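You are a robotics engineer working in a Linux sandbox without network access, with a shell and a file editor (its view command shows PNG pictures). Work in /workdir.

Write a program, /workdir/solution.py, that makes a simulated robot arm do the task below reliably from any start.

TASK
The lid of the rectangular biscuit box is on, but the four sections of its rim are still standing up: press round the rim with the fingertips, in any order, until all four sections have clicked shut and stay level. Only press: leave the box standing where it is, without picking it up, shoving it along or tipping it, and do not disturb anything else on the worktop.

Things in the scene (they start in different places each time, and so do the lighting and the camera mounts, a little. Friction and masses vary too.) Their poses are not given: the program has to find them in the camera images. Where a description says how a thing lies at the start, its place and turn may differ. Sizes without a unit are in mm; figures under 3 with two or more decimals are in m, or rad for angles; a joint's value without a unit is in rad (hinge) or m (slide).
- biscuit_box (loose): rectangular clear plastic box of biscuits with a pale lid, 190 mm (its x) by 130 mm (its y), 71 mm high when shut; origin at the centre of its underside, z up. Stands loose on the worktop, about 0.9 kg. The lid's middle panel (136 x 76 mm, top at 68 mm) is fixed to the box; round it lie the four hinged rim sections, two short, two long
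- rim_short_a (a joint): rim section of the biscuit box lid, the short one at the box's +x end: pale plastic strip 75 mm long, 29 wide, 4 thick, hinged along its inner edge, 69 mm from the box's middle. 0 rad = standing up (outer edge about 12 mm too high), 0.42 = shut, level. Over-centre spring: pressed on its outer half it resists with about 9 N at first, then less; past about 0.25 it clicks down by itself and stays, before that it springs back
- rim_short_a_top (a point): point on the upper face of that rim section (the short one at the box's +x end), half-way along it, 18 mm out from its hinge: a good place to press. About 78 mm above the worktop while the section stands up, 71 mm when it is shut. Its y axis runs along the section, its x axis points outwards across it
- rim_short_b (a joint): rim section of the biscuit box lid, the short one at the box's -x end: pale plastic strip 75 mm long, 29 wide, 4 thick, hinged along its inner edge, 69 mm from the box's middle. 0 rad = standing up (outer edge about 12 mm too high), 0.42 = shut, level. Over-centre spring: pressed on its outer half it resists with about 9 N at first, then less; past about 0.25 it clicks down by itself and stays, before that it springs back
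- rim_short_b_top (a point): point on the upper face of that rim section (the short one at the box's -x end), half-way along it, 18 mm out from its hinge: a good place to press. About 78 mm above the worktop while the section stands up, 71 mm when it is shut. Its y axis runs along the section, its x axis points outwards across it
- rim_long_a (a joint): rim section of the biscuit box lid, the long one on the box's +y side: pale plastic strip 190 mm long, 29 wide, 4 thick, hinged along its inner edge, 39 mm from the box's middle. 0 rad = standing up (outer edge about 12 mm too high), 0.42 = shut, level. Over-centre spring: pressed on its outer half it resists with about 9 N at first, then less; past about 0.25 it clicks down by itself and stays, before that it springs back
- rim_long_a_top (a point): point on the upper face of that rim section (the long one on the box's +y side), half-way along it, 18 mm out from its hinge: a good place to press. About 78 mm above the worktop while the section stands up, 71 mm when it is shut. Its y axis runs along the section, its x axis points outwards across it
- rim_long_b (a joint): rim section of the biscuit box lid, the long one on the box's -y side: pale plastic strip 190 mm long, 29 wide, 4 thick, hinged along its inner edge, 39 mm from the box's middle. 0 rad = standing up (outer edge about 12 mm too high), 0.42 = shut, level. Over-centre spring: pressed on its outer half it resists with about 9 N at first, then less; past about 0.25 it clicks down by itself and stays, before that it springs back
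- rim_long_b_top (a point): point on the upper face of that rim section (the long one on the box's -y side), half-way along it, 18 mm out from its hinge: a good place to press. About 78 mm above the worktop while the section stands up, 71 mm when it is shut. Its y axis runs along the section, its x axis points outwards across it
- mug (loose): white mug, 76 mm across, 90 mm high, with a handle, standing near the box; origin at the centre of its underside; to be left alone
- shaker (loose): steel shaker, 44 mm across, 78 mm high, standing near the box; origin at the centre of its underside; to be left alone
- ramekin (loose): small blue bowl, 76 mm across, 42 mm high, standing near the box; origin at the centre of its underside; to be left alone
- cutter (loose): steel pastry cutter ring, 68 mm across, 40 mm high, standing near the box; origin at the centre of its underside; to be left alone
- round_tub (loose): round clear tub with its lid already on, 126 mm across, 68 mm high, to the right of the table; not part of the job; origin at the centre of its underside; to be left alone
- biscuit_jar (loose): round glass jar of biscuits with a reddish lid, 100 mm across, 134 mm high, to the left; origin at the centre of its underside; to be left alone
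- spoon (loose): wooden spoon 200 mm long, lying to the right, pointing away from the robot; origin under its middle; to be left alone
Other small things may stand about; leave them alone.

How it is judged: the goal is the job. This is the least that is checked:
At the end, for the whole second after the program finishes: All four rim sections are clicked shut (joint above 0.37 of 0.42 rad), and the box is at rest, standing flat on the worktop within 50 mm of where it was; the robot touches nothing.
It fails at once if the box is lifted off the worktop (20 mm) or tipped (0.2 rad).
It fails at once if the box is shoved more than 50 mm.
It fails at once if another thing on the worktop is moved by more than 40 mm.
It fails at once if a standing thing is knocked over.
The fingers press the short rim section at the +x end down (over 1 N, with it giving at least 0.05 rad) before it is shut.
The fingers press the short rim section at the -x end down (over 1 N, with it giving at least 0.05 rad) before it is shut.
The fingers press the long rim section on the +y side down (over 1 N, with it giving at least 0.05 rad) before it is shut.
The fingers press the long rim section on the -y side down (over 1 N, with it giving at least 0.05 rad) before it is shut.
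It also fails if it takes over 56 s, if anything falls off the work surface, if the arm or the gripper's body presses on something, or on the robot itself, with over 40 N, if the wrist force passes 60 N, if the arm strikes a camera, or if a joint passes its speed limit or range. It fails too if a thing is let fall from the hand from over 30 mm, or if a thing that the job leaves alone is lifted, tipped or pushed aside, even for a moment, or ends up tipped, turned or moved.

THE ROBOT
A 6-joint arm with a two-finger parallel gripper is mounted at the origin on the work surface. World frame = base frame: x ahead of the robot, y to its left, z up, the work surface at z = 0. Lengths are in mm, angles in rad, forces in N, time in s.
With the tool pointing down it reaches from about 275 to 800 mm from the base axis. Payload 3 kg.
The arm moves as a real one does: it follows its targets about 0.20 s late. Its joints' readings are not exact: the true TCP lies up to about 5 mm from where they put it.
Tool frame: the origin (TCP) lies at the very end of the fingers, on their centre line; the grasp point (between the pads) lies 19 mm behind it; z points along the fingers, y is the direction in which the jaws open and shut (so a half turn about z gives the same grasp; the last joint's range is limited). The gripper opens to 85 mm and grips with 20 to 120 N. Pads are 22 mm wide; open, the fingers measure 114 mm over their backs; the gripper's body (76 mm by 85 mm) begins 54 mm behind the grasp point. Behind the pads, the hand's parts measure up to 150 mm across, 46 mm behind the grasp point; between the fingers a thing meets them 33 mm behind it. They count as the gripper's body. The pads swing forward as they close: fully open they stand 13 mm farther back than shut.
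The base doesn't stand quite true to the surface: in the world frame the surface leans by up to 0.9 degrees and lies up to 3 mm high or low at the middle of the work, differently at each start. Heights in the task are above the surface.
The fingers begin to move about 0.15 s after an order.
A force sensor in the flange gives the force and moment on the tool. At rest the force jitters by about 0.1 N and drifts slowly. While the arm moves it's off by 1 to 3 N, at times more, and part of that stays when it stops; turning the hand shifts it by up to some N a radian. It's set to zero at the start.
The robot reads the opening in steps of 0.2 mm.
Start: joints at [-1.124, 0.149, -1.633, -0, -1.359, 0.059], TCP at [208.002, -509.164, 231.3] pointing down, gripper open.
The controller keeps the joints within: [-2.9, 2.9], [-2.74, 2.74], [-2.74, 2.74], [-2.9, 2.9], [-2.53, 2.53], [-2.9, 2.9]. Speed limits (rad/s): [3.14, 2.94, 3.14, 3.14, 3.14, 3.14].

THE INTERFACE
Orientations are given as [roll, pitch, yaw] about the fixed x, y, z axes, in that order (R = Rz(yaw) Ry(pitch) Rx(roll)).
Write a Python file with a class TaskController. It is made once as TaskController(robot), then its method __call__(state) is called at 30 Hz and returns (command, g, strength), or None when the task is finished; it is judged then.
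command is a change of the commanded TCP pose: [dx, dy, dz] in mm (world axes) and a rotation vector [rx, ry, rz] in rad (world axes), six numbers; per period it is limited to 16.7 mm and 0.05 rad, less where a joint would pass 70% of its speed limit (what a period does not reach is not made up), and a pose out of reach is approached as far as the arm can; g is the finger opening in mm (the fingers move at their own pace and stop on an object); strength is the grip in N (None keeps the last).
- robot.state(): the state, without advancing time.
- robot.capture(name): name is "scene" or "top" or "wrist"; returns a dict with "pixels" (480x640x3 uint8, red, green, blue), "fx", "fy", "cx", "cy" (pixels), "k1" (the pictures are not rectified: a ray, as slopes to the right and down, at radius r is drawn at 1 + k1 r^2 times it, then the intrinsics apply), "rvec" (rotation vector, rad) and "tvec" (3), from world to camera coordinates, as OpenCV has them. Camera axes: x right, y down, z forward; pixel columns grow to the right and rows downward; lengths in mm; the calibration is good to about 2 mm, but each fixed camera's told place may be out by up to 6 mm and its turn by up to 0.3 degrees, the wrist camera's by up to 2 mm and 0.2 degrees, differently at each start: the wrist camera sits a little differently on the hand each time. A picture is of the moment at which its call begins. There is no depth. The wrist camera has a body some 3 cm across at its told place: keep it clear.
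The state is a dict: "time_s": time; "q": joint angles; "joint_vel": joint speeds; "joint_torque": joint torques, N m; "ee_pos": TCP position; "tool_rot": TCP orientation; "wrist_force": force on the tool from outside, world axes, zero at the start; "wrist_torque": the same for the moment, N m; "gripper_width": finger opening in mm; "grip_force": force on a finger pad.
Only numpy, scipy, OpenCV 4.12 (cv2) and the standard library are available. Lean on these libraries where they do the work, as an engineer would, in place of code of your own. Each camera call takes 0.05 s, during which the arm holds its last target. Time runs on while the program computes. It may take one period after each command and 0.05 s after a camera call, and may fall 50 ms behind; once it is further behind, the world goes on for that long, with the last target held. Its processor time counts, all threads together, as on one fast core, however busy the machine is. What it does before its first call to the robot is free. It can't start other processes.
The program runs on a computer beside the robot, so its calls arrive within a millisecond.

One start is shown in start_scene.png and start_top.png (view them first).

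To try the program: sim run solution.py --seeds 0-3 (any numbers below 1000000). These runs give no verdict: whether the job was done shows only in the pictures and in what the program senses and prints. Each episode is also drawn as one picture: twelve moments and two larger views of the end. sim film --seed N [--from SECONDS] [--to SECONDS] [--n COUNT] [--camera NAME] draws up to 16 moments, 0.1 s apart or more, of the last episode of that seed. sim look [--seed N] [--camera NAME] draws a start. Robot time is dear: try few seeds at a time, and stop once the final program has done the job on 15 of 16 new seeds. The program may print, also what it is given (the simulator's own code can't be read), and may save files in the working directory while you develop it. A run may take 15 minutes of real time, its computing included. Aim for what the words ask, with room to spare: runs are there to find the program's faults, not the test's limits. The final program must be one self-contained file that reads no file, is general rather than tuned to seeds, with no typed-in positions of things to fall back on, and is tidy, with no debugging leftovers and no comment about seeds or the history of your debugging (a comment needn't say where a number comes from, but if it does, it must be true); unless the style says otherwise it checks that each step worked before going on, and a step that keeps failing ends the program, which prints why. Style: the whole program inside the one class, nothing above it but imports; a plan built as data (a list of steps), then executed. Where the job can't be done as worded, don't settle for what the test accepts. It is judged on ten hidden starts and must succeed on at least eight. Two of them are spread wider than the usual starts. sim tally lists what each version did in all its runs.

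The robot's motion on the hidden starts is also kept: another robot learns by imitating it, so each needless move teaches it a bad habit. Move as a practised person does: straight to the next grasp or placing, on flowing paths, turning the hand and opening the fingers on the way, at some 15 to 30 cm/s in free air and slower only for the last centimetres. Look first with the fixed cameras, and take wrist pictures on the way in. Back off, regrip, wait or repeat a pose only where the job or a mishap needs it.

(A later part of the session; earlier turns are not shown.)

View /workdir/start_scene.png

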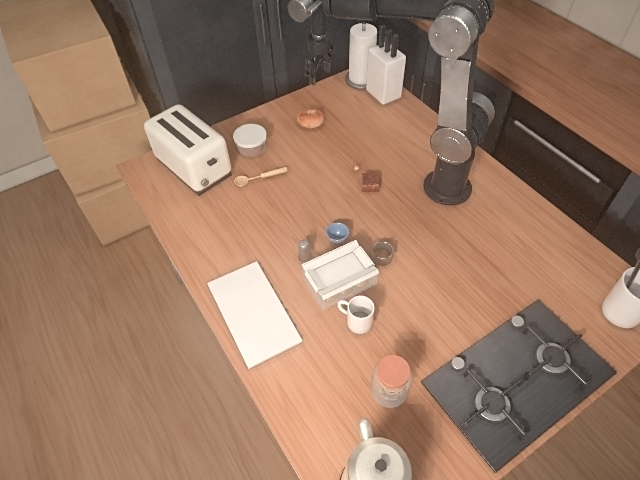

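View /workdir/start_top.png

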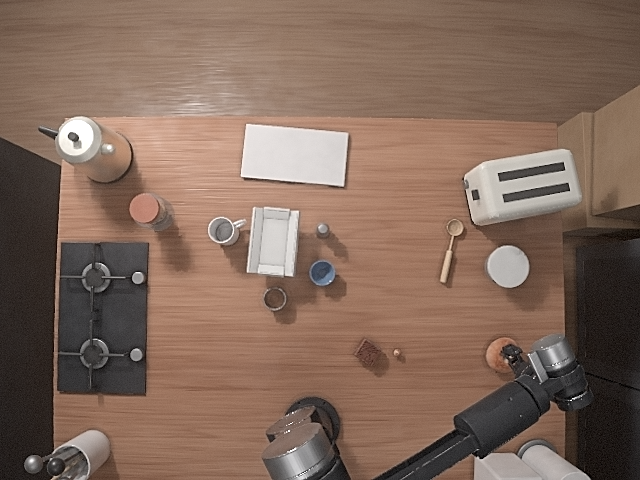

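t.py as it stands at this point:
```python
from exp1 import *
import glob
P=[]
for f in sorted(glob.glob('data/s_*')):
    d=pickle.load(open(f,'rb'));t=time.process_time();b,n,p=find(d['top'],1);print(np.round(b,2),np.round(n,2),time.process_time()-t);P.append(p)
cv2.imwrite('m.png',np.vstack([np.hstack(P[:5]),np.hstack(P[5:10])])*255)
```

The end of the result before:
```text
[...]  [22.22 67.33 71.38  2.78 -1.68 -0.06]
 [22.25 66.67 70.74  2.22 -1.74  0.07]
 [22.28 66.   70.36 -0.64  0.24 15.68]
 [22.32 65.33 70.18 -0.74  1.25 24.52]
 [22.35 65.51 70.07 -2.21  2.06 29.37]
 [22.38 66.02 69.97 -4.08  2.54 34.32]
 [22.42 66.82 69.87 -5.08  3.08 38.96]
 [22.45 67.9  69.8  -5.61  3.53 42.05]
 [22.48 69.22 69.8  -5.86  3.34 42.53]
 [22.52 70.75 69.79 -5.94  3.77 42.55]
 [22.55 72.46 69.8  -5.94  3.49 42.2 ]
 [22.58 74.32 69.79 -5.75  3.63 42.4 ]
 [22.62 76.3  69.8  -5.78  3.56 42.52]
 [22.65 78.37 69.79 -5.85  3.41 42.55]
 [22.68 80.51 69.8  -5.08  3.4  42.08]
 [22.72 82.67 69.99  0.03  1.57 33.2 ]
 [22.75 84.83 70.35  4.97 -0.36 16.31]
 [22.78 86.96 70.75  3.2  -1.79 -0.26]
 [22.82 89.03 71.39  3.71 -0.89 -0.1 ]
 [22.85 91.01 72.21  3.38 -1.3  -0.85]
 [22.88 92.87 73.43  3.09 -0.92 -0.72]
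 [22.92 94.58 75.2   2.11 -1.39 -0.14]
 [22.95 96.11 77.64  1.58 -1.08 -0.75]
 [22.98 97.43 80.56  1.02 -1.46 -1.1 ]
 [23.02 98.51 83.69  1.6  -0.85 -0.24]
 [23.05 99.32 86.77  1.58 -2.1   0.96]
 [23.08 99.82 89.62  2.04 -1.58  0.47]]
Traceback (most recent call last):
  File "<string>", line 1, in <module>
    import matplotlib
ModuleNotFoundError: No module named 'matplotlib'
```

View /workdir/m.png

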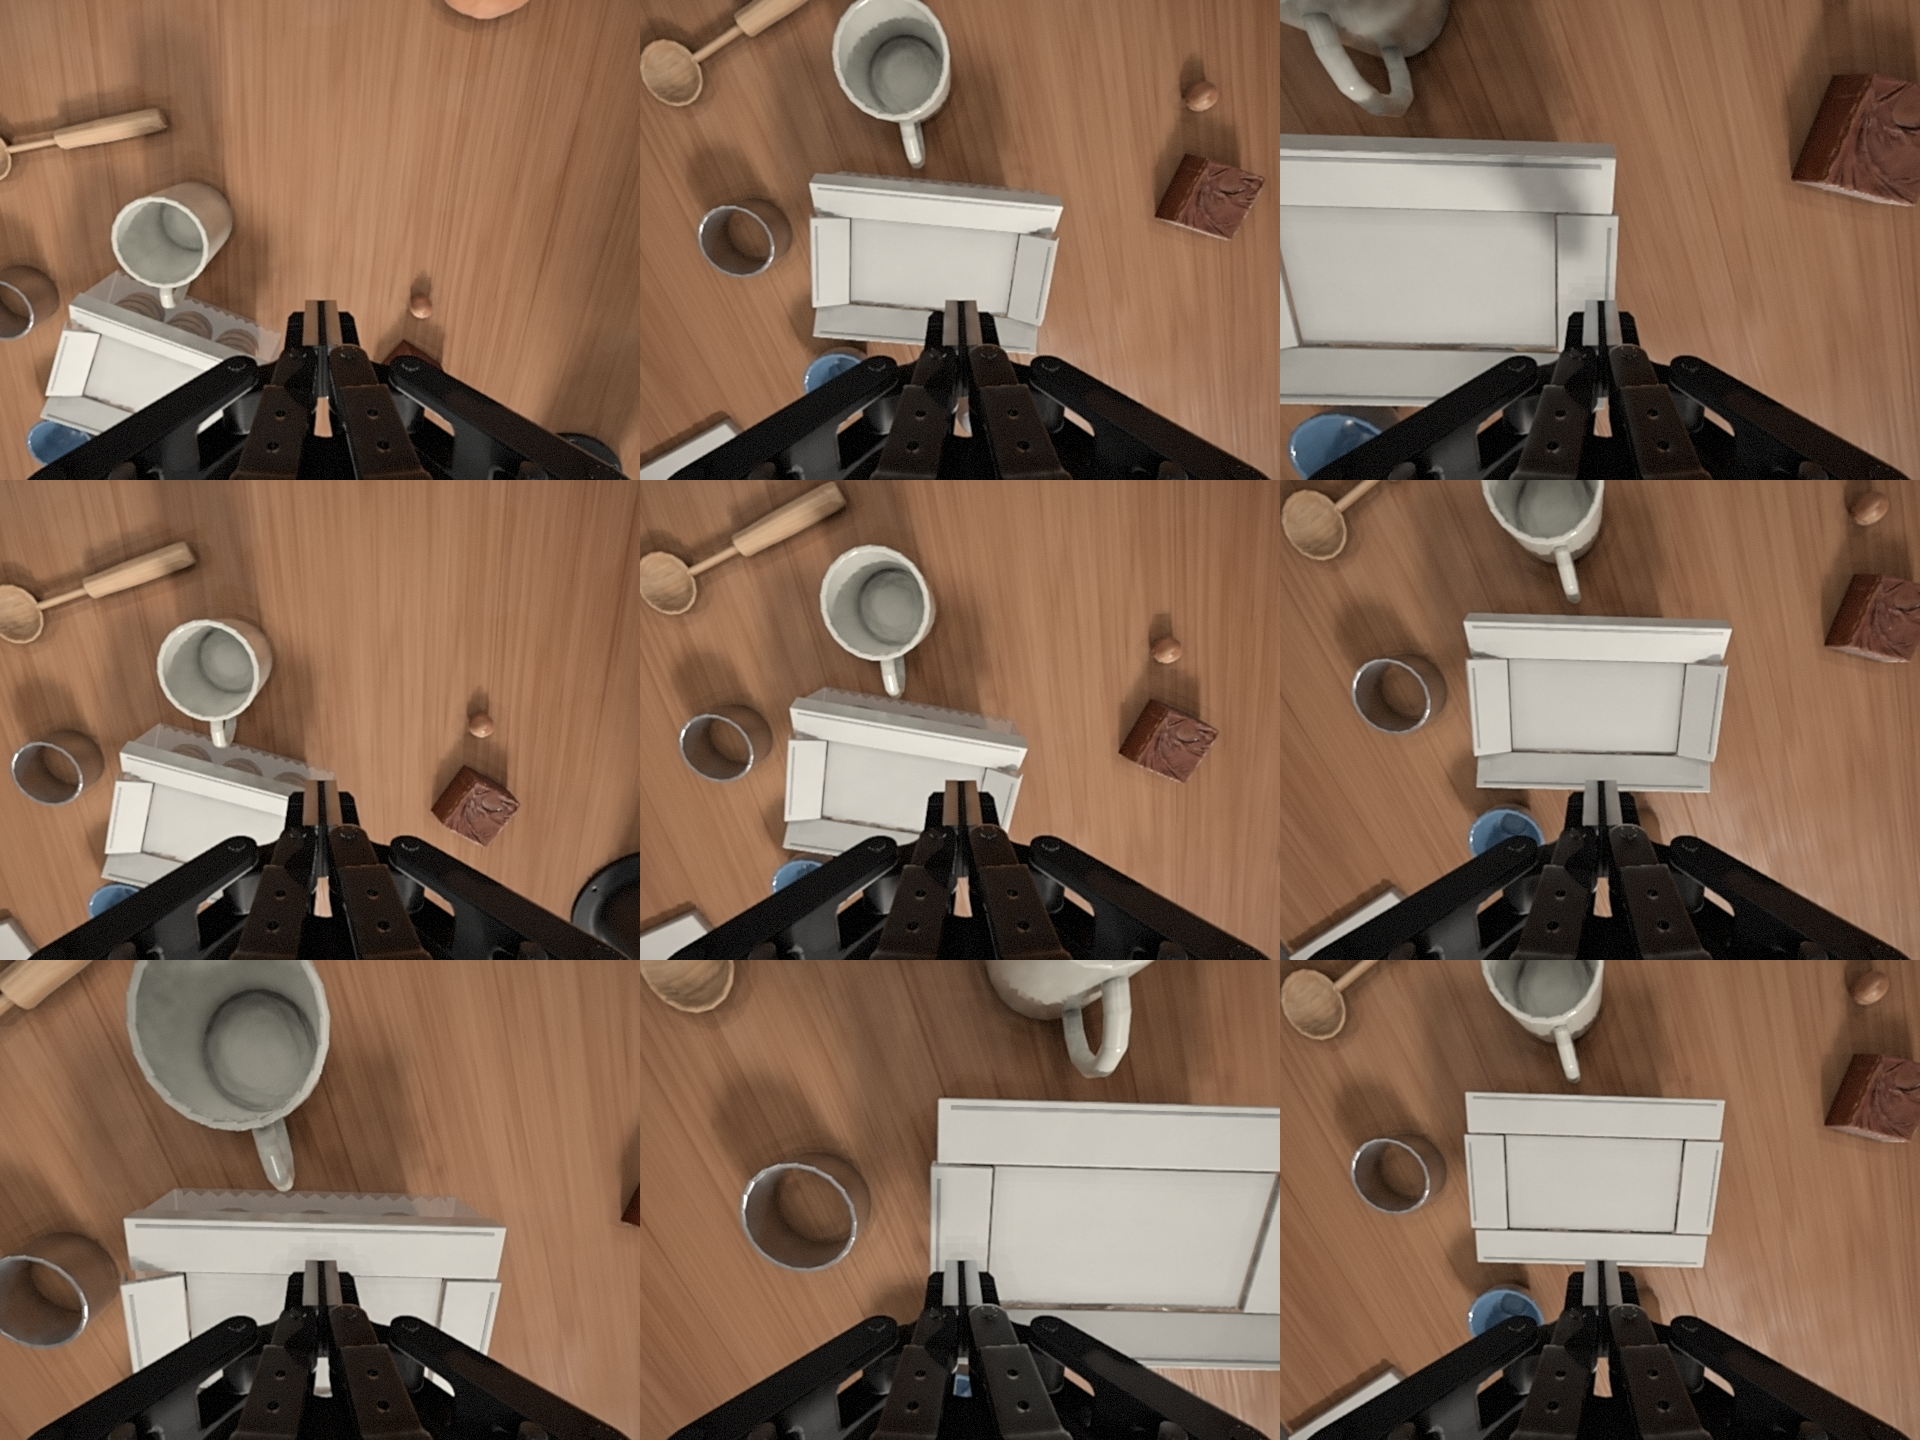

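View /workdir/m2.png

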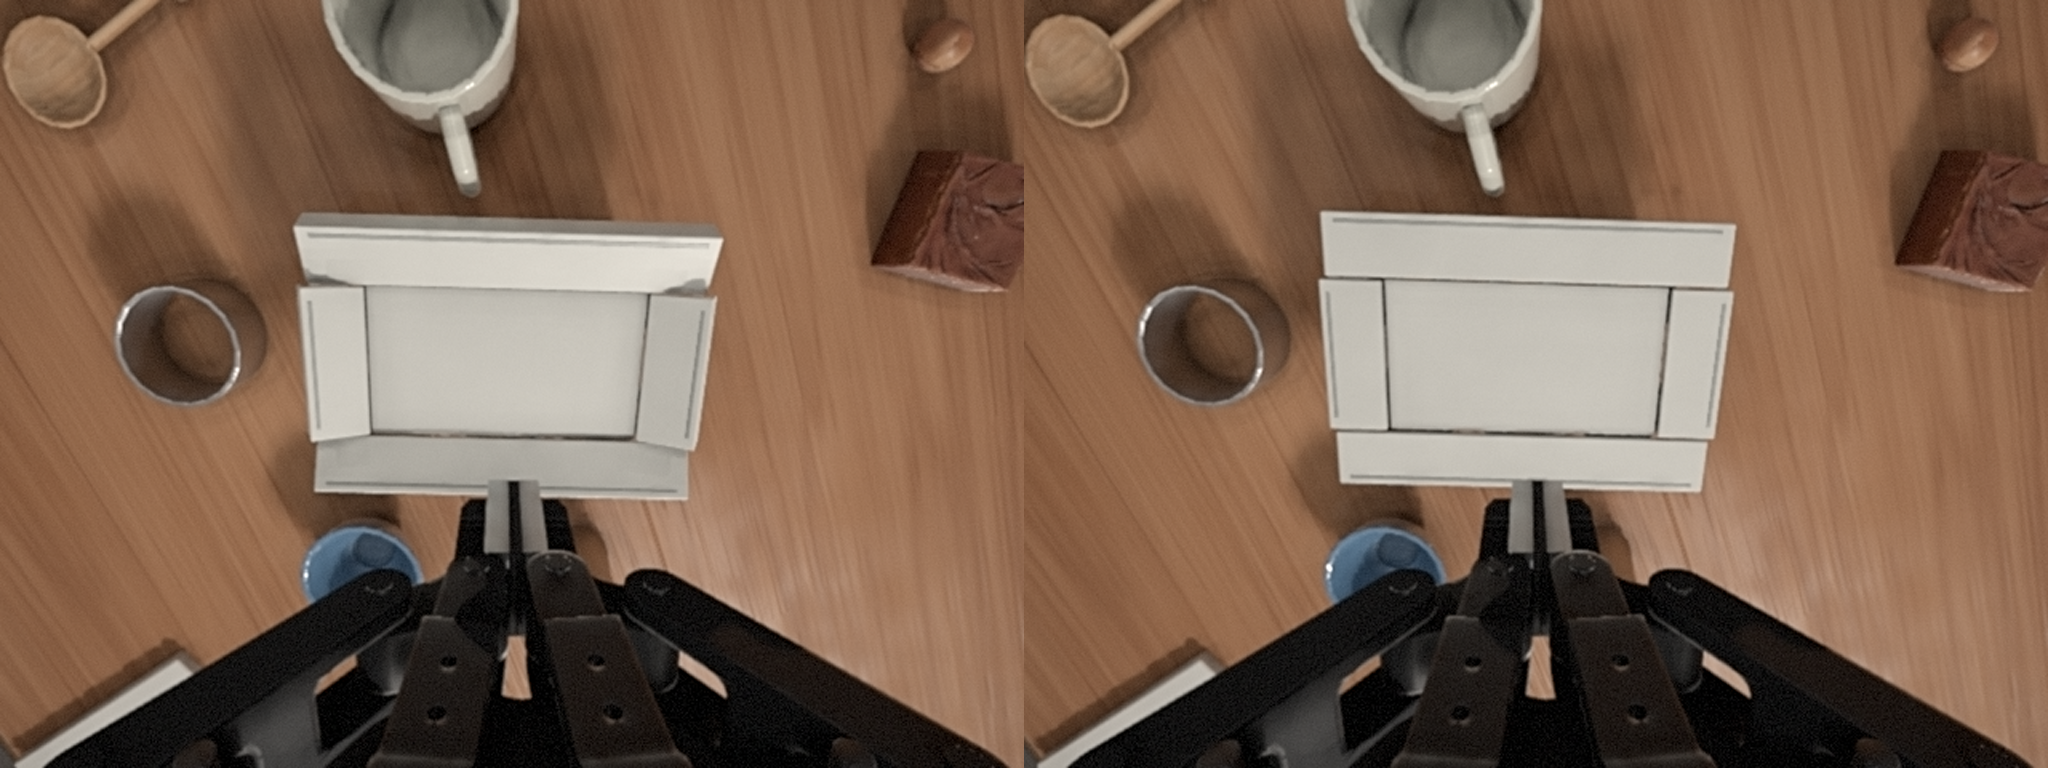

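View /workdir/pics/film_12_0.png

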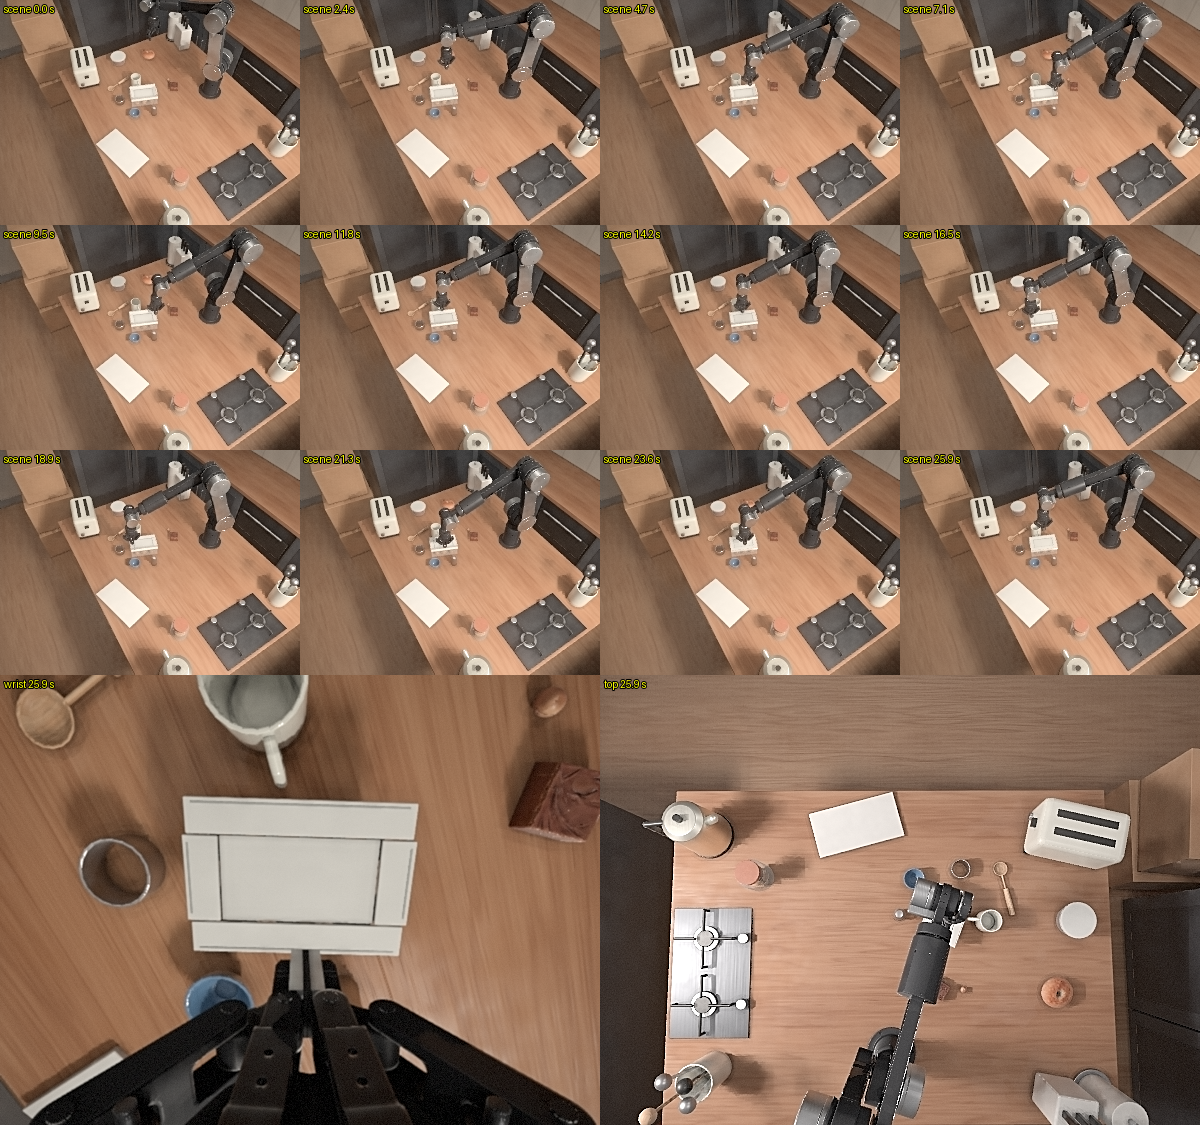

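```bash
cd /workdir; cat > solution.py <<'E'
import cv2
import numpy as np
from scipy.optimize import least_squares
from scipy.spatial.transform import Rotation


class TaskController:
    """Clicks the four rim sections of the biscuit box shut with the closed fingertips.

    A fixed camera finds the lid, a wrist picture on the way in sharpens its pose, and the hand
    hops once round the rim. Each click is confirmed by feel: the section resists, then lets go.
    Units: mm, rad, N, s. A box pose is [x, y, z, yaw] of the centre of its underside.
    """

    PERIOD = 1 / 30
    UP = np.array([0.0, 0.0, 1.0])

    # The lid. A section is (outward direction, hinge distance from the middle, half length).
    SECTIONS = {
        "rim_short_a": (np.array([1.0, 0.0, 0.0]), 69.0, 37.5),
        "rim_long_a": (np.array([0.0, 1.0, 0.0]), 39.0, 95.0),
        "rim_short_b": (np.array([-1.0, 0.0, 0.0]), 69.0, 37.5),
        "rim_long_b": (np.array([0.0, -1.0, 0.0]), 39.0, 95.0),
    }
    LID_HALF = (96.0, 68.0)
    SHUT_HEIGHT = 71.0
    RAISED_EDGE = (25.7, 82.6)   # outer edge of a raised section: (out from its hinge, height)
    RAISED_LIP = (30.5, 72.0)    # foot of the lip that hangs from that edge
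    PRESS_OFFSET = 18.0          # fingertip centre, out from the hinge

    # Motion.
    CRUISE_SPEED, LOOK_SPEED, PRESS_SPEED, CREEP_SPEED = 270.0, 170.0, 30.0, 8.0
    ACCELERATION = 600.0
    TURN_RATE = 1.3
    HOVER = 9.0                  # a press starts this far above the raised edge
    GRIP = 25.0

    # Pressing. Depths are counted from first touch.
    TOUCH_FORCE, RELEASED_FORCE, FIRM_FORCE, BUMP_FORCE = 3.5, 2.0, 18.0, 35.0
    CLICK_DEPTH, STROKE = 7.8, 9.5
    ATTEMPTS = 3

    def __init__(self, robot):
        self.robot = robot
        self.state = robot.state()
        self.target = np.array(self.state["ee_pos"], float)
        self.yaw = float(self.state["tool_rot"][2])
        self.velocity = np.zeros(3)
        self.box = None
        self.commands = self.run()

    def __call__(self, state):
        self.state = state
        command = next(self.commands, None)
        return None if command is None else (command, 0.0, self.GRIP)

    # ---------------------------------------------------------------- plan

    def make_plan(self):
        """Steps as (action, arguments): once round the rim, from the section nearest the robot."""
        # Square the hand to the box with the least turn of the wrist joint.
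        swing = np.arctan2(self.box[1], self.box[0]) - np.arctan2(self.target[1], self.target[0])
        quarter_turns = round((self.yaw + swing - self.box[3]) / (np.pi / 2))
        yaw = self.box[3] + quarter_turns * np.pi / 2
        names = list(self.SECTIONS)
        order = [names[(quarter_turns + 2 - i) % 4] for i in range(4)]
        return [(self.fly_in, (order[0], yaw)),
                (self.sight_lid, (order[0],)),
                *[(self.shut, (name,)) for name in order],
                (self.withdraw, ())]

    def run(self):
        try:
            self.box = self.find_box()
            for action, arguments in self.make_plan():
                yield from action(*arguments)
            print("Done: all four rim sections are shut.")
        except RuntimeError as failure:
            print(f"Stopped: {failure}")
            if self.box is not None:
                yield from self.withdraw()

    # ---------------------------------------------------------------- steps

    def fly_in(self, name, yaw):
        """Swing towards the first section, to where the wrist camera has the lid in view."""
        hover = self.hover_point(name)
        ahead = self.unit((hover - self.target) * [1, 1, 0])
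        yield from self.glide(hover - 55 * ahead + 95 * self.UP, leave=ahead,
                              arrive=self.unit(ahead - self.UP), end_speed=self.LOOK_SPEED, yaw=yaw)

    def sight_lid(self, name):
        """Sharpen the box pose in passing; only if that fails, rise and look from a standstill."""
        for attempt in range(self.ATTEMPTS):
            if attempt:
                view = self.hover_point(name) + (90 + 30 * attempt) * self.UP
                yield from self.glide(view, leave=self.UP, arrive=self.UP)
                yield from self.settle()
            if self.refine_box():
                return
        raise RuntimeError("the wrist camera cannot make out the lid")

    def shut(self, name):
        """Hop to a section and press it; look again and repeat if it does not click."""
        for attempt in range(self.ATTEMPTS):
            if attempt:
                print(f"{name} did not click; trying again")
                yield from self.withdraw()
                self.refine_box()
            yield from self.glide(self.hover_point(name), leave=self.UP, arrive=-self.UP,
                                  end_speed=self.PRESS_SPEED)
            if (yield from self.press()):
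                return
        raise RuntimeError(f"{name} does not click shut")

    def press(self):
        """Push straight down through the click, short of the hard stop. True if it is shut."""
        shut_level = self.box[2] + self.SHUT_HEIGHT
        idle_force, touch = [], None
        while self.target[2] > shut_level - 10:
            height, force = self.state["ee_pos"][2], self.state["wrist_force"][2]
            if touch is None:
                idle_force.append(force)
            force -= np.median(idle_force)
            if touch is None and force > self.TOUCH_FORCE:
                touch = height
            if force > self.FIRM_FORCE:
                return height < shut_level + 3
            if touch is not None and touch - height > self.CLICK_DEPTH and force < self.RELEASED_FORCE:
                return True
            floor = shut_level - 1 if touch is None else touch - self.STROKE
            speed = np.clip((self.target[2] - floor) / self.PERIOD, self.CREEP_SPEED, self.PRESS_SPEED)
            yield self.command(self.target - speed * self.PERIOD * self.UP, self.yaw)
        return False

    def withdraw(self):
        """Lift the fingers clear of the lid."""
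        yield from self.glide(self.target + 80 * self.UP, leave=self.UP, arrive=self.UP, guarded=False)
        yield from self.settle()

    def hover_point(self, name):
        outward, hinge, _ = self.SECTIONS[name]
        local = outward * (hinge + self.PRESS_OFFSET) + (self.RAISED_EDGE[1] + self.HOVER) * self.UP
        return self.to_world(self.box, local)

    # ---------------------------------------------------------------- motion

    def command(self, target, yaw):
        step = np.r_[target - self.target, 0.0, 0.0, yaw - self.yaw]
        self.target, self.yaw, self.velocity = target, yaw, step[:3] / self.PERIOD
        return step

    def glide(self, goal, leave, arrive, end_speed=0.0, yaw=None, guarded=True):
        """Follow a Bezier curve to goal. A hand already in flight keeps its speed and heading."""
        speed = np.linalg.norm(self.velocity)
        if speed > 2 * self.PRESS_SPEED:
            leave = self.velocity / speed
        handle = min(0.38 * np.linalg.norm(goal - self.target), 100.0)
        t = np.linspace(0, 1, 200)[:, None]
        path = ((1 - t) ** 3 * self.target + 3 * t * (1 - t) ** 2 * (self.target + handle * leave)
                + 3 * t ** 2 * (1 - t) * (goal - handle * arrive) + t ** 3 * goal)
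        along = np.r_[0, np.cumsum(np.linalg.norm(np.diff(path, axis=0), axis=1))]
        length, start_yaw = along[-1], self.yaw
        turn = 0.0 if yaw is None else yaw - start_yaw
        cruise = min(self.CRUISE_SPEED, self.TURN_RATE * length / (1.5 * abs(turn) + 1e-6))
        done = 0.0
        while done < length:
            if guarded and np.linalg.norm(self.state["wrist_force"]) > self.BUMP_FORCE:
                self.velocity = np.zeros(3)
                raise RuntimeError("the hand ran into something")
            braking = np.sqrt(end_speed ** 2 + 2 * self.ACCELERATION * (length - done))
            gain = self.ACCELERATION * self.PERIOD
            speed = min(cruise, speed + gain, max(braking - gain / 2, end_speed, gain))
            done += speed * self.PERIOD
            share = min(done / length, 1.0)
            point = np.array([np.interp(done, along, axis) for axis in path.T])
            if end_speed:
                point += max(done - length, 0.0) * arrive
            yield self.command(point, start_yaw + turn * share ** 2 * (3 - 2 * share))

    def settle(self):
        """Let the lagging arm catch up with its target."""
        for _ in range(15):
            yield self.command(self.target, self.yaw)
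            if np.linalg.norm(self.state["ee_pos"] - self.target) < 3:
                return

    # ---------------------------------------------------------------- vision

    def find_box(self):
        """The lid is a pale rectangle of the right size with seams round its middle panel."""
        for name in ("top", "scene"):
            camera = self.robot.capture(name)
            for guess in self.pale_rectangles(camera):
                pose, support = self.fit_outline(camera, guess, height_play=0.1)
                if support > 0.4 and self.seam_contrast(camera, pose) > 0.02:
                    return pose
        raise RuntimeError("the biscuit box is not to be seen")

    def refine_box(self):
        """Update the box pose from a wrist picture. True if the lid's outline was found."""
        camera = self.robot.capture("wrist")
        state = self.robot.state()
        tool_x = Rotation.from_euler("xyz", state["tool_rot"]).apply([1.0, 0.0, 0.0])
        finger_row = self.project(camera, state["ee_pos"] + 15 * tool_x)[1]
        pose, support = self.fit_outline(camera, self.box, height_play=4.0, last_row=finger_row)
        found = support > 0.4 and np.linalg.norm(pose[:3] - self.box[:3]) < 30
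        if found:
            self.box = pose
        return found

    def pale_rectangles(self, camera, count=4, cell=4.0):
        """Box poses within reach that best fit a pale, lid-sized patch, best first."""
        x, y = np.meshgrid(np.arange(100, 940, cell), np.arange(-640, 640, cell))
        view = self.sample(camera, np.dstack([x, y, np.full_like(x, self.RAISED_EDGE[1])]))
        brightness = view.sum(-1) + 1
        tint = np.ptp(view, axis=-1) / brightness
        pale = (np.clip((0.75 - tint / np.median(tint)) / 0.35, 0, 1)
                * np.clip((brightness / np.median(brightness) - 0.5) / 0.3, 0, 1))
        u, v = np.meshgrid(*[np.arange(-35, 36) * cell] * 2)
        yaws = np.linspace(0, np.pi, 30, endpoint=False)
        scores = []
        for yaw in yaws:
            outside = np.maximum(abs(u * np.cos(yaw) + v * np.sin(yaw)) - self.LID_HALF[0],
                                 abs(v * np.cos(yaw) - u * np.sin(yaw)) - self.LID_HALF[1])
            lid = np.clip(0.5 - outside / cell, 0, 1)
            surround = np.clip(0.5 - (outside - 16) / cell, 0, 1) - lid
            kernel = (lid / lid.sum() - surround / surround.sum()).astype(np.float32)
            scores.append(cv2.filter2D(pale, -1, kernel, borderType=cv2.BORDER_REPLICATE))
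        scores = np.array(scores)
        best = scores.max(0) * (np.hypot(x, y) > 250) * (np.hypot(x, y) < 800)
        for _ in range(count):
            i, j = np.unravel_index(best.argmax(), best.shape)
            yield np.array([x[i, j], y[i, j], 0.0, yaws[scores[:, i, j].argmax()]])
            best[np.hypot(x - x[i, j], y - y[i, j]) < 80] = 0

    def outline(self, camera, pose):
        """Points on the raised lid's silhouette and their outward directions, in the box frame."""
        eye = -Rotation.from_rotvec(camera["rvec"]).inv().apply(camera["tvec"])
        eye = Rotation.from_euler("z", -pose[3]).apply(eye - pose[:3])
        points, normals = [], []
        for outward, hinge, half_length in self.SECTIONS.values():
            out, height = max((self.RAISED_EDGE, self.RAISED_LIP),
                              key=lambda edge: (hinge + edge[0] - eye @ outward) / (eye[2] - edge[1]))
            for offset in np.linspace(5 - half_length, half_length - 5, 20):
                points.append(outward * (hinge + out) + offset * np.cross(self.UP, outward)
                              + height * self.UP)
                normals.append(outward)
        return np.array(points), np.array(normals)

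    def fit_outline(self, camera, guess, height_play, last_row=np.inf):
        """Fit the silhouette to where the lid's colour ends: (pose, share of points that agree)."""
        rows, columns = camera["pixels"].shape[:2]
        pose, support = guess, 0.0
        for reach in (20.0, 10.0, 6.0):
            points, normals = self.outline(camera, pose)
            offsets = np.linspace(-reach, reach, 61)
            probes = self.to_world(pose, points[:, None] + offsets[:, None] * normals[:, None])
            pixels = self.project(camera, probes)
            visible = ((pixels > 0) & (pixels < [columns - 1, min(rows - 1, last_row)])).all((1, 2))
            if visible.sum() < 30:
                return pose, 0.0
            colour = self.sample(camera, probes[visible]) + 1
            hue = colour / colour.sum(-1, keepdims=True)
            foreign = np.linalg.norm(hue - np.median(hue[:, 0], axis=0), axis=-1)
            foreign = np.clip(foreign / np.percentile(foreign[:, -1], 75) / 0.8, 0, 1)
            rise = cv2.Sobel(cv2.GaussianBlur(foreign, (9, 1), 2), -1, 1, 0, ksize=1)
            edges = probes[visible][np.arange(len(rise)), rise.argmax(1)]
            points, normals = points[visible], normals[visible]
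            seen = self.project(camera, edges)
            along = np.cross(self.UP, self.to_world(pose, normals) - pose[:3])
            across = self.unit(self.project(camera, edges + along) - seen)[:, ::-1] * [1, -1]

            def misfit(trial):
                error = ((self.project(camera, self.to_world(trial, points)) - seen) * across).sum(1)
                return np.r_[error, (trial[2] - guess[2]) / height_play]

            fit = least_squares(misfit, pose, loss="soft_l1" if reach > 6 else "cauchy",
                                x_scale=[1, 1, 1, 0.01], max_nfev=15)
            pose, support = fit.x, np.mean(abs(fit.fun[:-1]) < 1.5)
        return pose, support

    def seam_contrast(self, camera, pose):
        """How much darker than their surroundings the hinge lines are (median of the four)."""
        dips = []
        for outward, hinge, _ in self.SECTIONS.values():
            probes = (np.linspace(-30, 30, 15)[:, None, None] * np.cross(self.UP, outward)
                      + (hinge + np.arange(-10, 11))[:, None] * outward + self.SHUT_HEIGHT * self.UP)
            profile = self.sample(camera, self.to_world(pose, probes)).mean((0, 2)) + 1
            dips.append(1 - profile[5:-5].min() / min(profile[:10].max(), profile[-10:].max()))
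        return np.median(dips)

    def sample(self, camera, points):
        """Colours at a two-dimensional array of world points."""
        pixels = self.project(camera, points).astype(np.float32)
        return cv2.remap(camera["pixels"], pixels, None, cv2.INTER_LINEAR).astype(np.float32)

    @staticmethod
    def project(camera, points):
        local = points @ Rotation.from_rotvec(camera["rvec"]).as_matrix().T + camera["tvec"]
        slopes = local[..., :2] / local[..., 2:]
        slopes = slopes * (1 + camera["k1"] * (slopes ** 2).sum(-1, keepdims=True))
        return slopes * [camera["fx"], camera["fy"]] + [camera["cx"], camera["cy"]]

    @staticmethod
    def to_world(pose, points):
        return points @ Rotation.from_euler("z", pose[3]).as_matrix().T + pose[:3]

    @staticmethod
    def unit(vectors):
        return vectors / np.linalg.norm(vectors, axis=-1, keepdims=True)
E
cat > t.py <<'E'
from solution import *
import glob,pickle,time
np.set_printoptions(precision=3,suppress=True,linewidth=170)
T=TaskController.__new__(TaskController)
for f in sorted(glob.glob('data/s_*')):
    d=pickle.load(open(f,'rb'))
    for n in('top','scene'):
        o=[]
        for g in T.pale_rectangles(d[n]):
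            p,s=T.fit_outline(d[n],g,.1);o.append(f'{p[0]:.0f},{p[1]:.0f},{p[3]:.2f} s{s:.2f} c{T.seam_contrast(d[n],p):.3f}')
        print(n[:3],' | '.join(o))
O=[]
for f in sorted(glob.glob('data/e_*')):
    d=pickle.load(open(f,'rb'));c=d['pics'][0]
    b,s=T.fit_outline(c,next(T.pale_rectangles(c)),.1);print('top',b,s)
    L=d['log'];i=np.nonzero((L[1:,9]>3.5)&(L[:-1,9]<=3.5))[0]+1;print('touch',L[i,6])
    for k,c in enumerate(d['pics'][1:7]):
        t=time.process_time();p,s=T.fit_outline(c,b,4,last_row=295);print(p,s,time.process_time()-t)
        im=cv2.resize(c['pixels'][...,::-1],None,fx=2,fy=2,interpolation=cv2.INTER_CUBIC)
        for q in T.project(c,T.to_world(p,T.outline(c,p)[0])):cv2.circle(im,tuple(np.round(q*2+.5).astype(int)),2,(0,0,255),-1)
        if k in(3,5):O.append(im[150:750,200:1100])
cv2.imwrite('m.png',np.vstack([np.hstack(O[:2]),np.hstack(O[2:])]))
E
python3 t.py
```

View /workdir/m.png

```text
top 449,198,2.16 s1.00 c0.108 | 783,46,3.02 s0.80 c0.003 | 518,-622,1.38 s0.81 c0.019 | 791,197,1.45 s0.94 c0.001
sce 458,195,2.16 s1.00 c0.110 | 527,-595,1.46 s0.97 c0.029 | 506,613,1.60 s0.81 c0.035 | 813,86,2.75 s0.68 c0.003
top 520,35,1.32 s1.00 c0.101 | 790,16,2.92 s0.89 c0.002 | 402,-530,0.93 s0.78 c0.027 | 807,113,2.64 s0.64 c0.002
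sce 526,40,1.31 s0.94 c0.086 | 794,69,2.88 s0.64 c0.001 | 404,-525,0.79 s0.93 c0.014 | 540,93,1.29 s0.74 c0.066
top 537,-95,0.18 s1.00 c0.107 | 461,-656,1.53 s0.91 c0.023 | 288,520,0.05 s0.70 c0.014 | 409,529,0.07 s0.89 c0.008
sce 530,-83,0.17 s1.00 c0.091 | 476,-579,0.97 s0.91 c0.006 | 585,-159,1.82 s0.72 c0.050 | 619,-53,1.57 s0.80 c0.013
top 483,-186,2.77 s1.00 c0.125 | 785,214,0.24 s0.76 c0.003 | 459,-654,1.59 s0.79 c0.009 | 807,64,1.82 s0.84 c0.001
sce 457,-633,1.54 s0.86 c0.010 | 470,-188,2.78 s1.00 c0.087 | 789,206,1.84 s0.85 c0.001 | 479,-288,1.44 s0.84 c0.067
top 640,-12,1.33 s0.97 c0.094 | 786,163,0.28 s0.71 c0.002 | 740,341,0.25 s0.91 c0.004 | 492,-615,1.70 s0.76 c0.019
sce 648,-10,1.32 s1.00 c0.120 | 520,-610,1.57 s1.00 c0.015 | 663,45,1.32 s0.79 c0.068 | 631,-78,1.32 s0.81 c0.093
top 593,81,0.21 s0.97 c0.092 | 457,-549,0.92 s0.78 c0.015 | 310,507,0.21 s0.75 c0.011 | 420,509,0.05 s0.81 c0.009
sce 592,79,0.23 s1.00 c0.097 | 491,-512,0.82 s0.93 c0.011 | 673,105,1.56 s0.78 c0.021 | 445,550,0.04 s0.91 c0.080
top 500,170,2.59 s1.00 c0.126 | 792,166,2.87 s0.74 c0.003 | 722,-3,2.85 s0.71 c0.003 | 502,-535,1.48 s0.80 c0.050
sce 499,166,2.60 s1.00 c0.121 | 752,33,2.89 s0.76 c0.002 | 514,-536,1.17 s0.94 c0.028 | 335,578,-0.01 s0.78 c0.014
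top 505,154,2.41 s0.97 c0.086 | 771,69,2.78 s0.65 c0.003 | 717,-96,2.78 s0.82 c0.001 | 452,-641,1.65 s0.72 c0.065
sce 499,157,2.41 s1.00 c0.076 | 461,-646,1.39 s0.81 c0.027 | 781,113,2.78 s0.69 c0.002 | 719,-43,2.75 s0.72 c0.001
top 432,277,0.21 s0.86 c0.118 | 796,129,0.11 s0.72 c0.003 | 498,-598,2.13 s0.71 c0.023 | 816,-54,0.15 s0.89 c0.007
sce 437,279,0.21 s0.99 c0.085 | 505,-556,0.91 s0.95 c0.009 | 504,300,0.35 s0.71 c0.015 | 814,126,1.71 s0.82 c0.002
top 614,-53,1.28 s1.00 c0.097 | 807,62,-0.12 s0.71 c0.002 | 447,-535,1.05 s0.80 c0.012 | 497,582,1.58 s0.82 c0.200
sce 608,-47,1.28 s1.00 c0.094 | 453,-509,1.21 s0.91 c0.021 | 629,26,1.29 s0.82 c0.106 | 704,-33,2.94 s0.86 c0.006
top [449.045 198.193   0.005   2.156] 1.0
touch [81.62  70.206 81.934 70.575 75.236 68.876 79.356 68.723]
[449.045 198.193   0.005   2.156] 0.0 0.002282521999999787
[449.045 198.193   0.005   2.156] 0.0 0.002152450999999722
[454.569 188.402   2.103   2.146] 1.0 0.018066353000000035
[454.166 190.168   0.218   2.144] 0.9625 0.01761153300000018
[454.431 190.875  -1.633   2.144] 1.0 0.016931603000000628
[454.486 190.94   -1.947   2.144] 1.0 0.01713751299999977
top [ 483.091 -185.632    0.008    2.769] 1.0
touch [82.262 70.901 78.293 69.789 79.322 69.374 81.886 70.359]
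[ 483.091 -185.632    0.008    2.769] 0.0 0.0021221520000000993
[ 483.091 -185.632    0.008    2.769] 0.0 0.0020878020000001385
[ 483.091 -185.632    0.008    2.769] 0.0 0.0023241210000000123
[ 479.033 -193.283   -0.241    2.764] 0.8909090909090909 0.018229053999999856
[ 480.205 -190.052   -0.593    2.767] 1.0 0.017344283999999988
[ 480.208 -189.861   -0.849    2.767] 1.0 0.017591713999999925
```

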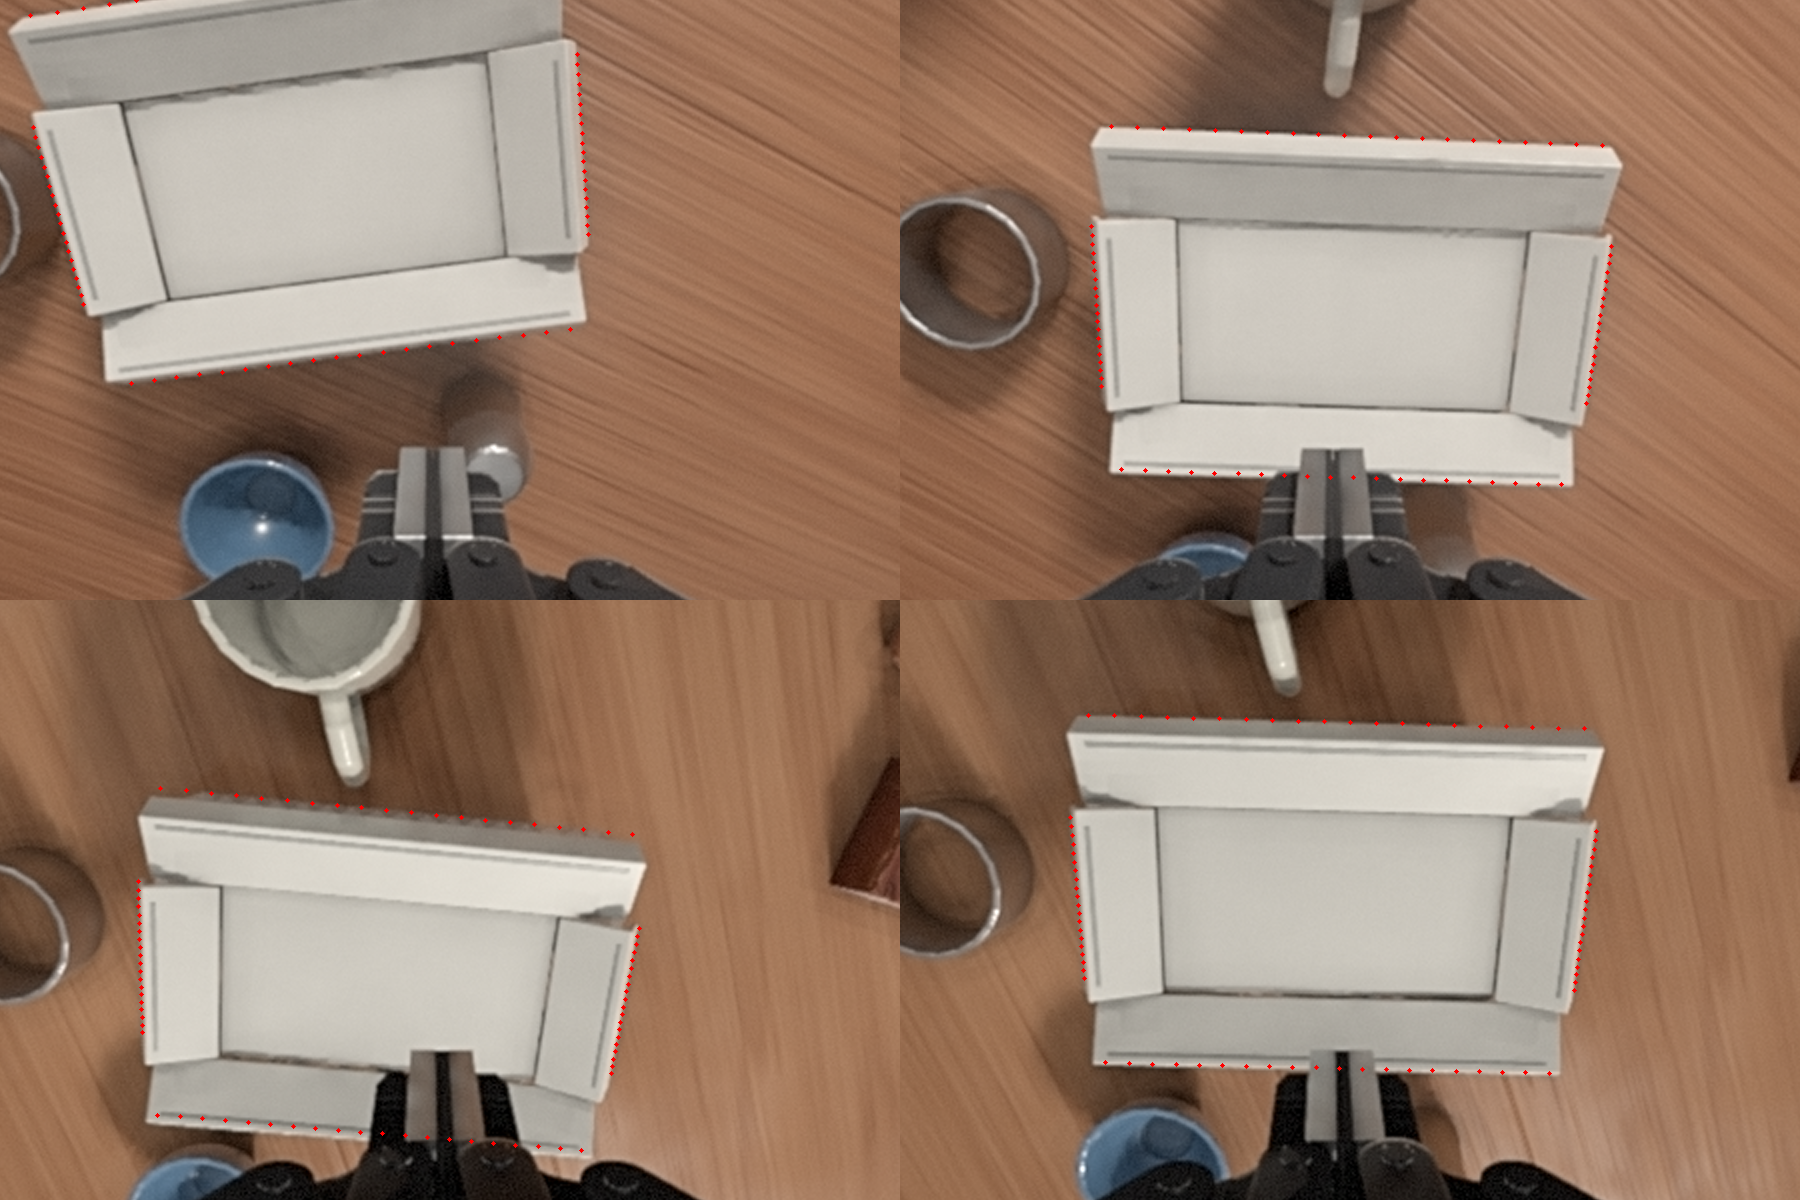

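```bash
cd /workdir; sed -i 's/if support > 0.4 and self.seam_contrast(camera, pose) > 0.02/if support > 0.6 and self.seam_contrast(camera, pose) > 0.045/' solution.py
cat > tail.py <<'E'

import pickle
Base=TaskController
class Spy:
    def __init__(s,r):s.r=r;s.pics=[]
    def state(s):return s.r.state()
    def capture(s,n):
        c=s.r.capture(n);s.pics.append(c);return c
class TaskController(Base):
    def __init__(s,r):
        super().__init__(Spy(r));s.log=[];s.boxes=[]
    def __call__(s,st):
        s.log.append([st['time_s'],*s.target,*st['ee_pos'],*st['wrist_force'],*st['q']]);return super().__call__(st)
    def refine_box(s):
        b=s.box.copy();r=super().refine_box();s.boxes.append((b,s.box.copy()));print('refine',r,b.round(2),(s.box-b).round(3));return r
    def press(s):
        n=len(s.log);r=yield from super().press();L=np.array(s.log[n:]);i=np.argmax(L[:,9]>3.5)
        print('press',r,'t %.2f dur %.2f touch %.1f end %.1f cmd %.1f fmax %.1f xyerr %.1f'%(L[0,0],L[-1,0]-L[0,0],L[i,6]-s.box[2],L[-1,6]-s.box[2],L[-1,3]-s.box[2],L[:,9].max(),np.linalg.norm(L[i,1:3]-L[i,4:6])));return r
    def run(s):
        yield from super().run()
        p=s.hover_point(s.first)+110*s.UP
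        yield from s.glide(p,s.UP,s.UP)
        for _ in range(15):yield s.command(s.target,s.yaw)
        s.robot.capture('wrist')
        pickle.dump(dict(log=np.array(s.log),pics=s.robot.pics,boxes=s.boxes),open(f'/workdir/data/r_{s.box[0]:.0f}_{s.box[1]:.0f}.pkl','wb'))
    def fly_in(s,n,y):
        s.first=n;yield from super().fly_in(n,y)
E
cat solution.py tail.py > dev.py; sim run dev.py --seeds 2-7
```

```text
seed 2: ran (12.93 s, 0.08 s of it while the program computed)
  peaks (forces smoothed over 0.04 s; joint_speed as a share of its limit): {'wrist_N': 9.05, 'joint_speed': 0.23}
  printed:
    refine True [ 5.3697e+02 -9.5090e+01  0.0000e+00  1.8000e-01] [-6.387 -6.295  0.008 -0.007]
    press True t 2.65 dur 0.93 touch 78.0 end 69.6 cmd 66.9 fmax 8.2 xyerr 0.4
    press True t 4.52 dur 1.00 touch 77.4 end 69.3 cmd 66.1 fmax 9.1 xyerr 3.0
    press True t 6.45 dur 0.97 touch 78.3 end 70.2 cmd 66.9 fmax 6.4 xyerr 2.2
    press True t 8.35 dur 0.93 touch 77.6 end 69.4 cmd 66.5 fmax 7.9 xyerr 0.4
    Done: all four rim sections are shut.
seed 3: ran (13.39 s, 0.07 s of it while the program computed)
  peaks (forces smoothed over 0.04 s; joint_speed as a share of its limit): {'wrist_N': 7.79, 'joint_speed': 0.21}
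  printed:
    refine True [519.91  34.85   0.     1.32] [ 2.719  0.962 -1.501 -0.005]
    press True t 3.21 dur 0.93 touch 77.8 end 69.4 cmd 66.7 fmax 7.9 xyerr 0.3
    press True t 5.08 dur 0.97 touch 79.4 end 71.0 cmd 67.5 fmax 7.9 xyerr 2.4
    press True t 6.97 dur 0.90 touch 79.6 end 71.2 cmd 68.2 fmax 7.9 xyerr 1.7
    press True t 8.81 dur 0.90 touch 78.7 end 70.3 cmd 67.6 fmax 7.1 xyerr 0.4
    Done: all four rim sections are shut.
seed 4: ran (13.36 s, 0.07 s of it while the program computed)
  peaks (forces smoothed over 0.04 s; joint_speed as a share of its limit): {'wrist_N': 7.73, 'joint_speed': 0.23}
  printed:
    refine True [ 5.9315e+02  8.1190e+01 -0.0000e+00  2.1000e-01] [ 6.220e+00 -4.243e+00  1.256e+00 -1.000e-03]
    press True t 3.31 dur 0.83 touch 81.0 end 72.6 cmd 69.9 fmax 9.6 xyerr 0.5
    press True t 5.08 dur 1.00 touch 79.3 end 70.8 cmd 67.1 fmax 8.4 xyerr 2.4
    press True t 7.01 dur 0.93 touch 79.2 end 71.4 cmd 67.7 fmax 5.7 xyerr 1.9
    press True t 8.88 dur 0.87 touch 79.7 end 71.6 cmd 68.6 fmax 9.7 xyerr 0.8
    Done: all four rim sections are shut.
seed 5: ran (13.39 s, 0.07 s of it while the program computed)
  peaks (forces smoothed over 0.04 s; joint_speed as a share of its limit): {'wrist_N': 12.67, 'joint_speed': 0.21}
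  printed:
    refine True [499.57 169.89   0.     2.59] [ 3.578 -0.775 -0.976 -0.004]
    press True t 3.61 dur 0.83 touch 81.2 end 72.8 cmd 70.1 fmax 8.8 xyerr 0.5
    press True t 5.38 dur 0.80 touch 81.5 end 73.1 cmd 70.4 fmax 11.4 xyerr 0.5
    press True t 7.11 dur 0.90 touch 83.0 end 74.7 cmd 70.8 fmax 6.7 xyerr 0.4
    press True t 8.94 dur 0.83 touch 81.4 end 73.2 cmd 70.1 fmax 7.9 xyerr 1.5
    Done: all four rim sections are shut.
seed 6: ran (13.48 s, 0.07 s of it while the program computed)
  peaks (forces smoothed over 0.04 s; joint_speed as a share of its limit): {'wrist_N': 7.44, 'joint_speed': 0.2}
  printed:
    refine True [640.46 -11.91   0.     1.33] [ 3.877 -3.039  1.597 -0.012]
    press True t 3.27 dur 0.87 touch 79.9 end 71.6 cmd 68.8 fmax 6.9 xyerr 0.7
    press True t 5.07 dur 1.03 touch 78.0 end 69.7 cmd 66.3 fmax 8.3 xyerr 2.8
    press True t 7.03 dur 0.97 touch 77.9 end 69.8 cmd 66.6 fmax 8.7 xyerr 1.8
    press True t 8.93 dur 0.90 touch 79.3 end 70.8 cmd 68.0 fmax 8.9 xyerr 0.5
    Done: all four rim sections are shut.
seed 7: ran (13.24 s, 0.06 s of it while the program computed)
  peaks (forces smoothed over 0.04 s; joint_speed as a share of its limit): {'wrist_N': 7.5, 'joint_speed': 0.22}
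  printed:
    refine True [505.2  154.32   0.     2.41] [ 3.982e+00 -1.002e+00  2.322e+00  1.000e-03]
    press True t 3.39 dur 0.87 touch 80.3 end 71.9 cmd 69.2 fmax 8.3 xyerr 0.5
    press True t 5.19 dur 0.83 touch 79.9 end 72.6 cmd 69.7 fmax 8.9 xyerr 0.8
    press True t 6.96 dur 0.90 touch 81.7 end 73.2 cmd 69.8 fmax 6.4 xyerr 1.4
    press True t 8.79 dur 0.83 touch 80.6 end 72.4 cmd 69.5 fmax 7.3 xyerr 0.5
    Done: all four rim sections are shut.
seed 2 drawn, picture: /workdir/pics/film_18_2.png
seed 3 drawn, picture: /workdir/pics/film_18_3.png
seed 4 drawn, picture: /workdir/pics/film_18_4.png
seed 5 drawn, picture: /workdir/pics/film_18_5.png
seed 6 drawn, picture: /workdir/pics/film_18_6.png
seed 7 drawn, picture: /workdir/pics/film_18_7.png
6 run
```

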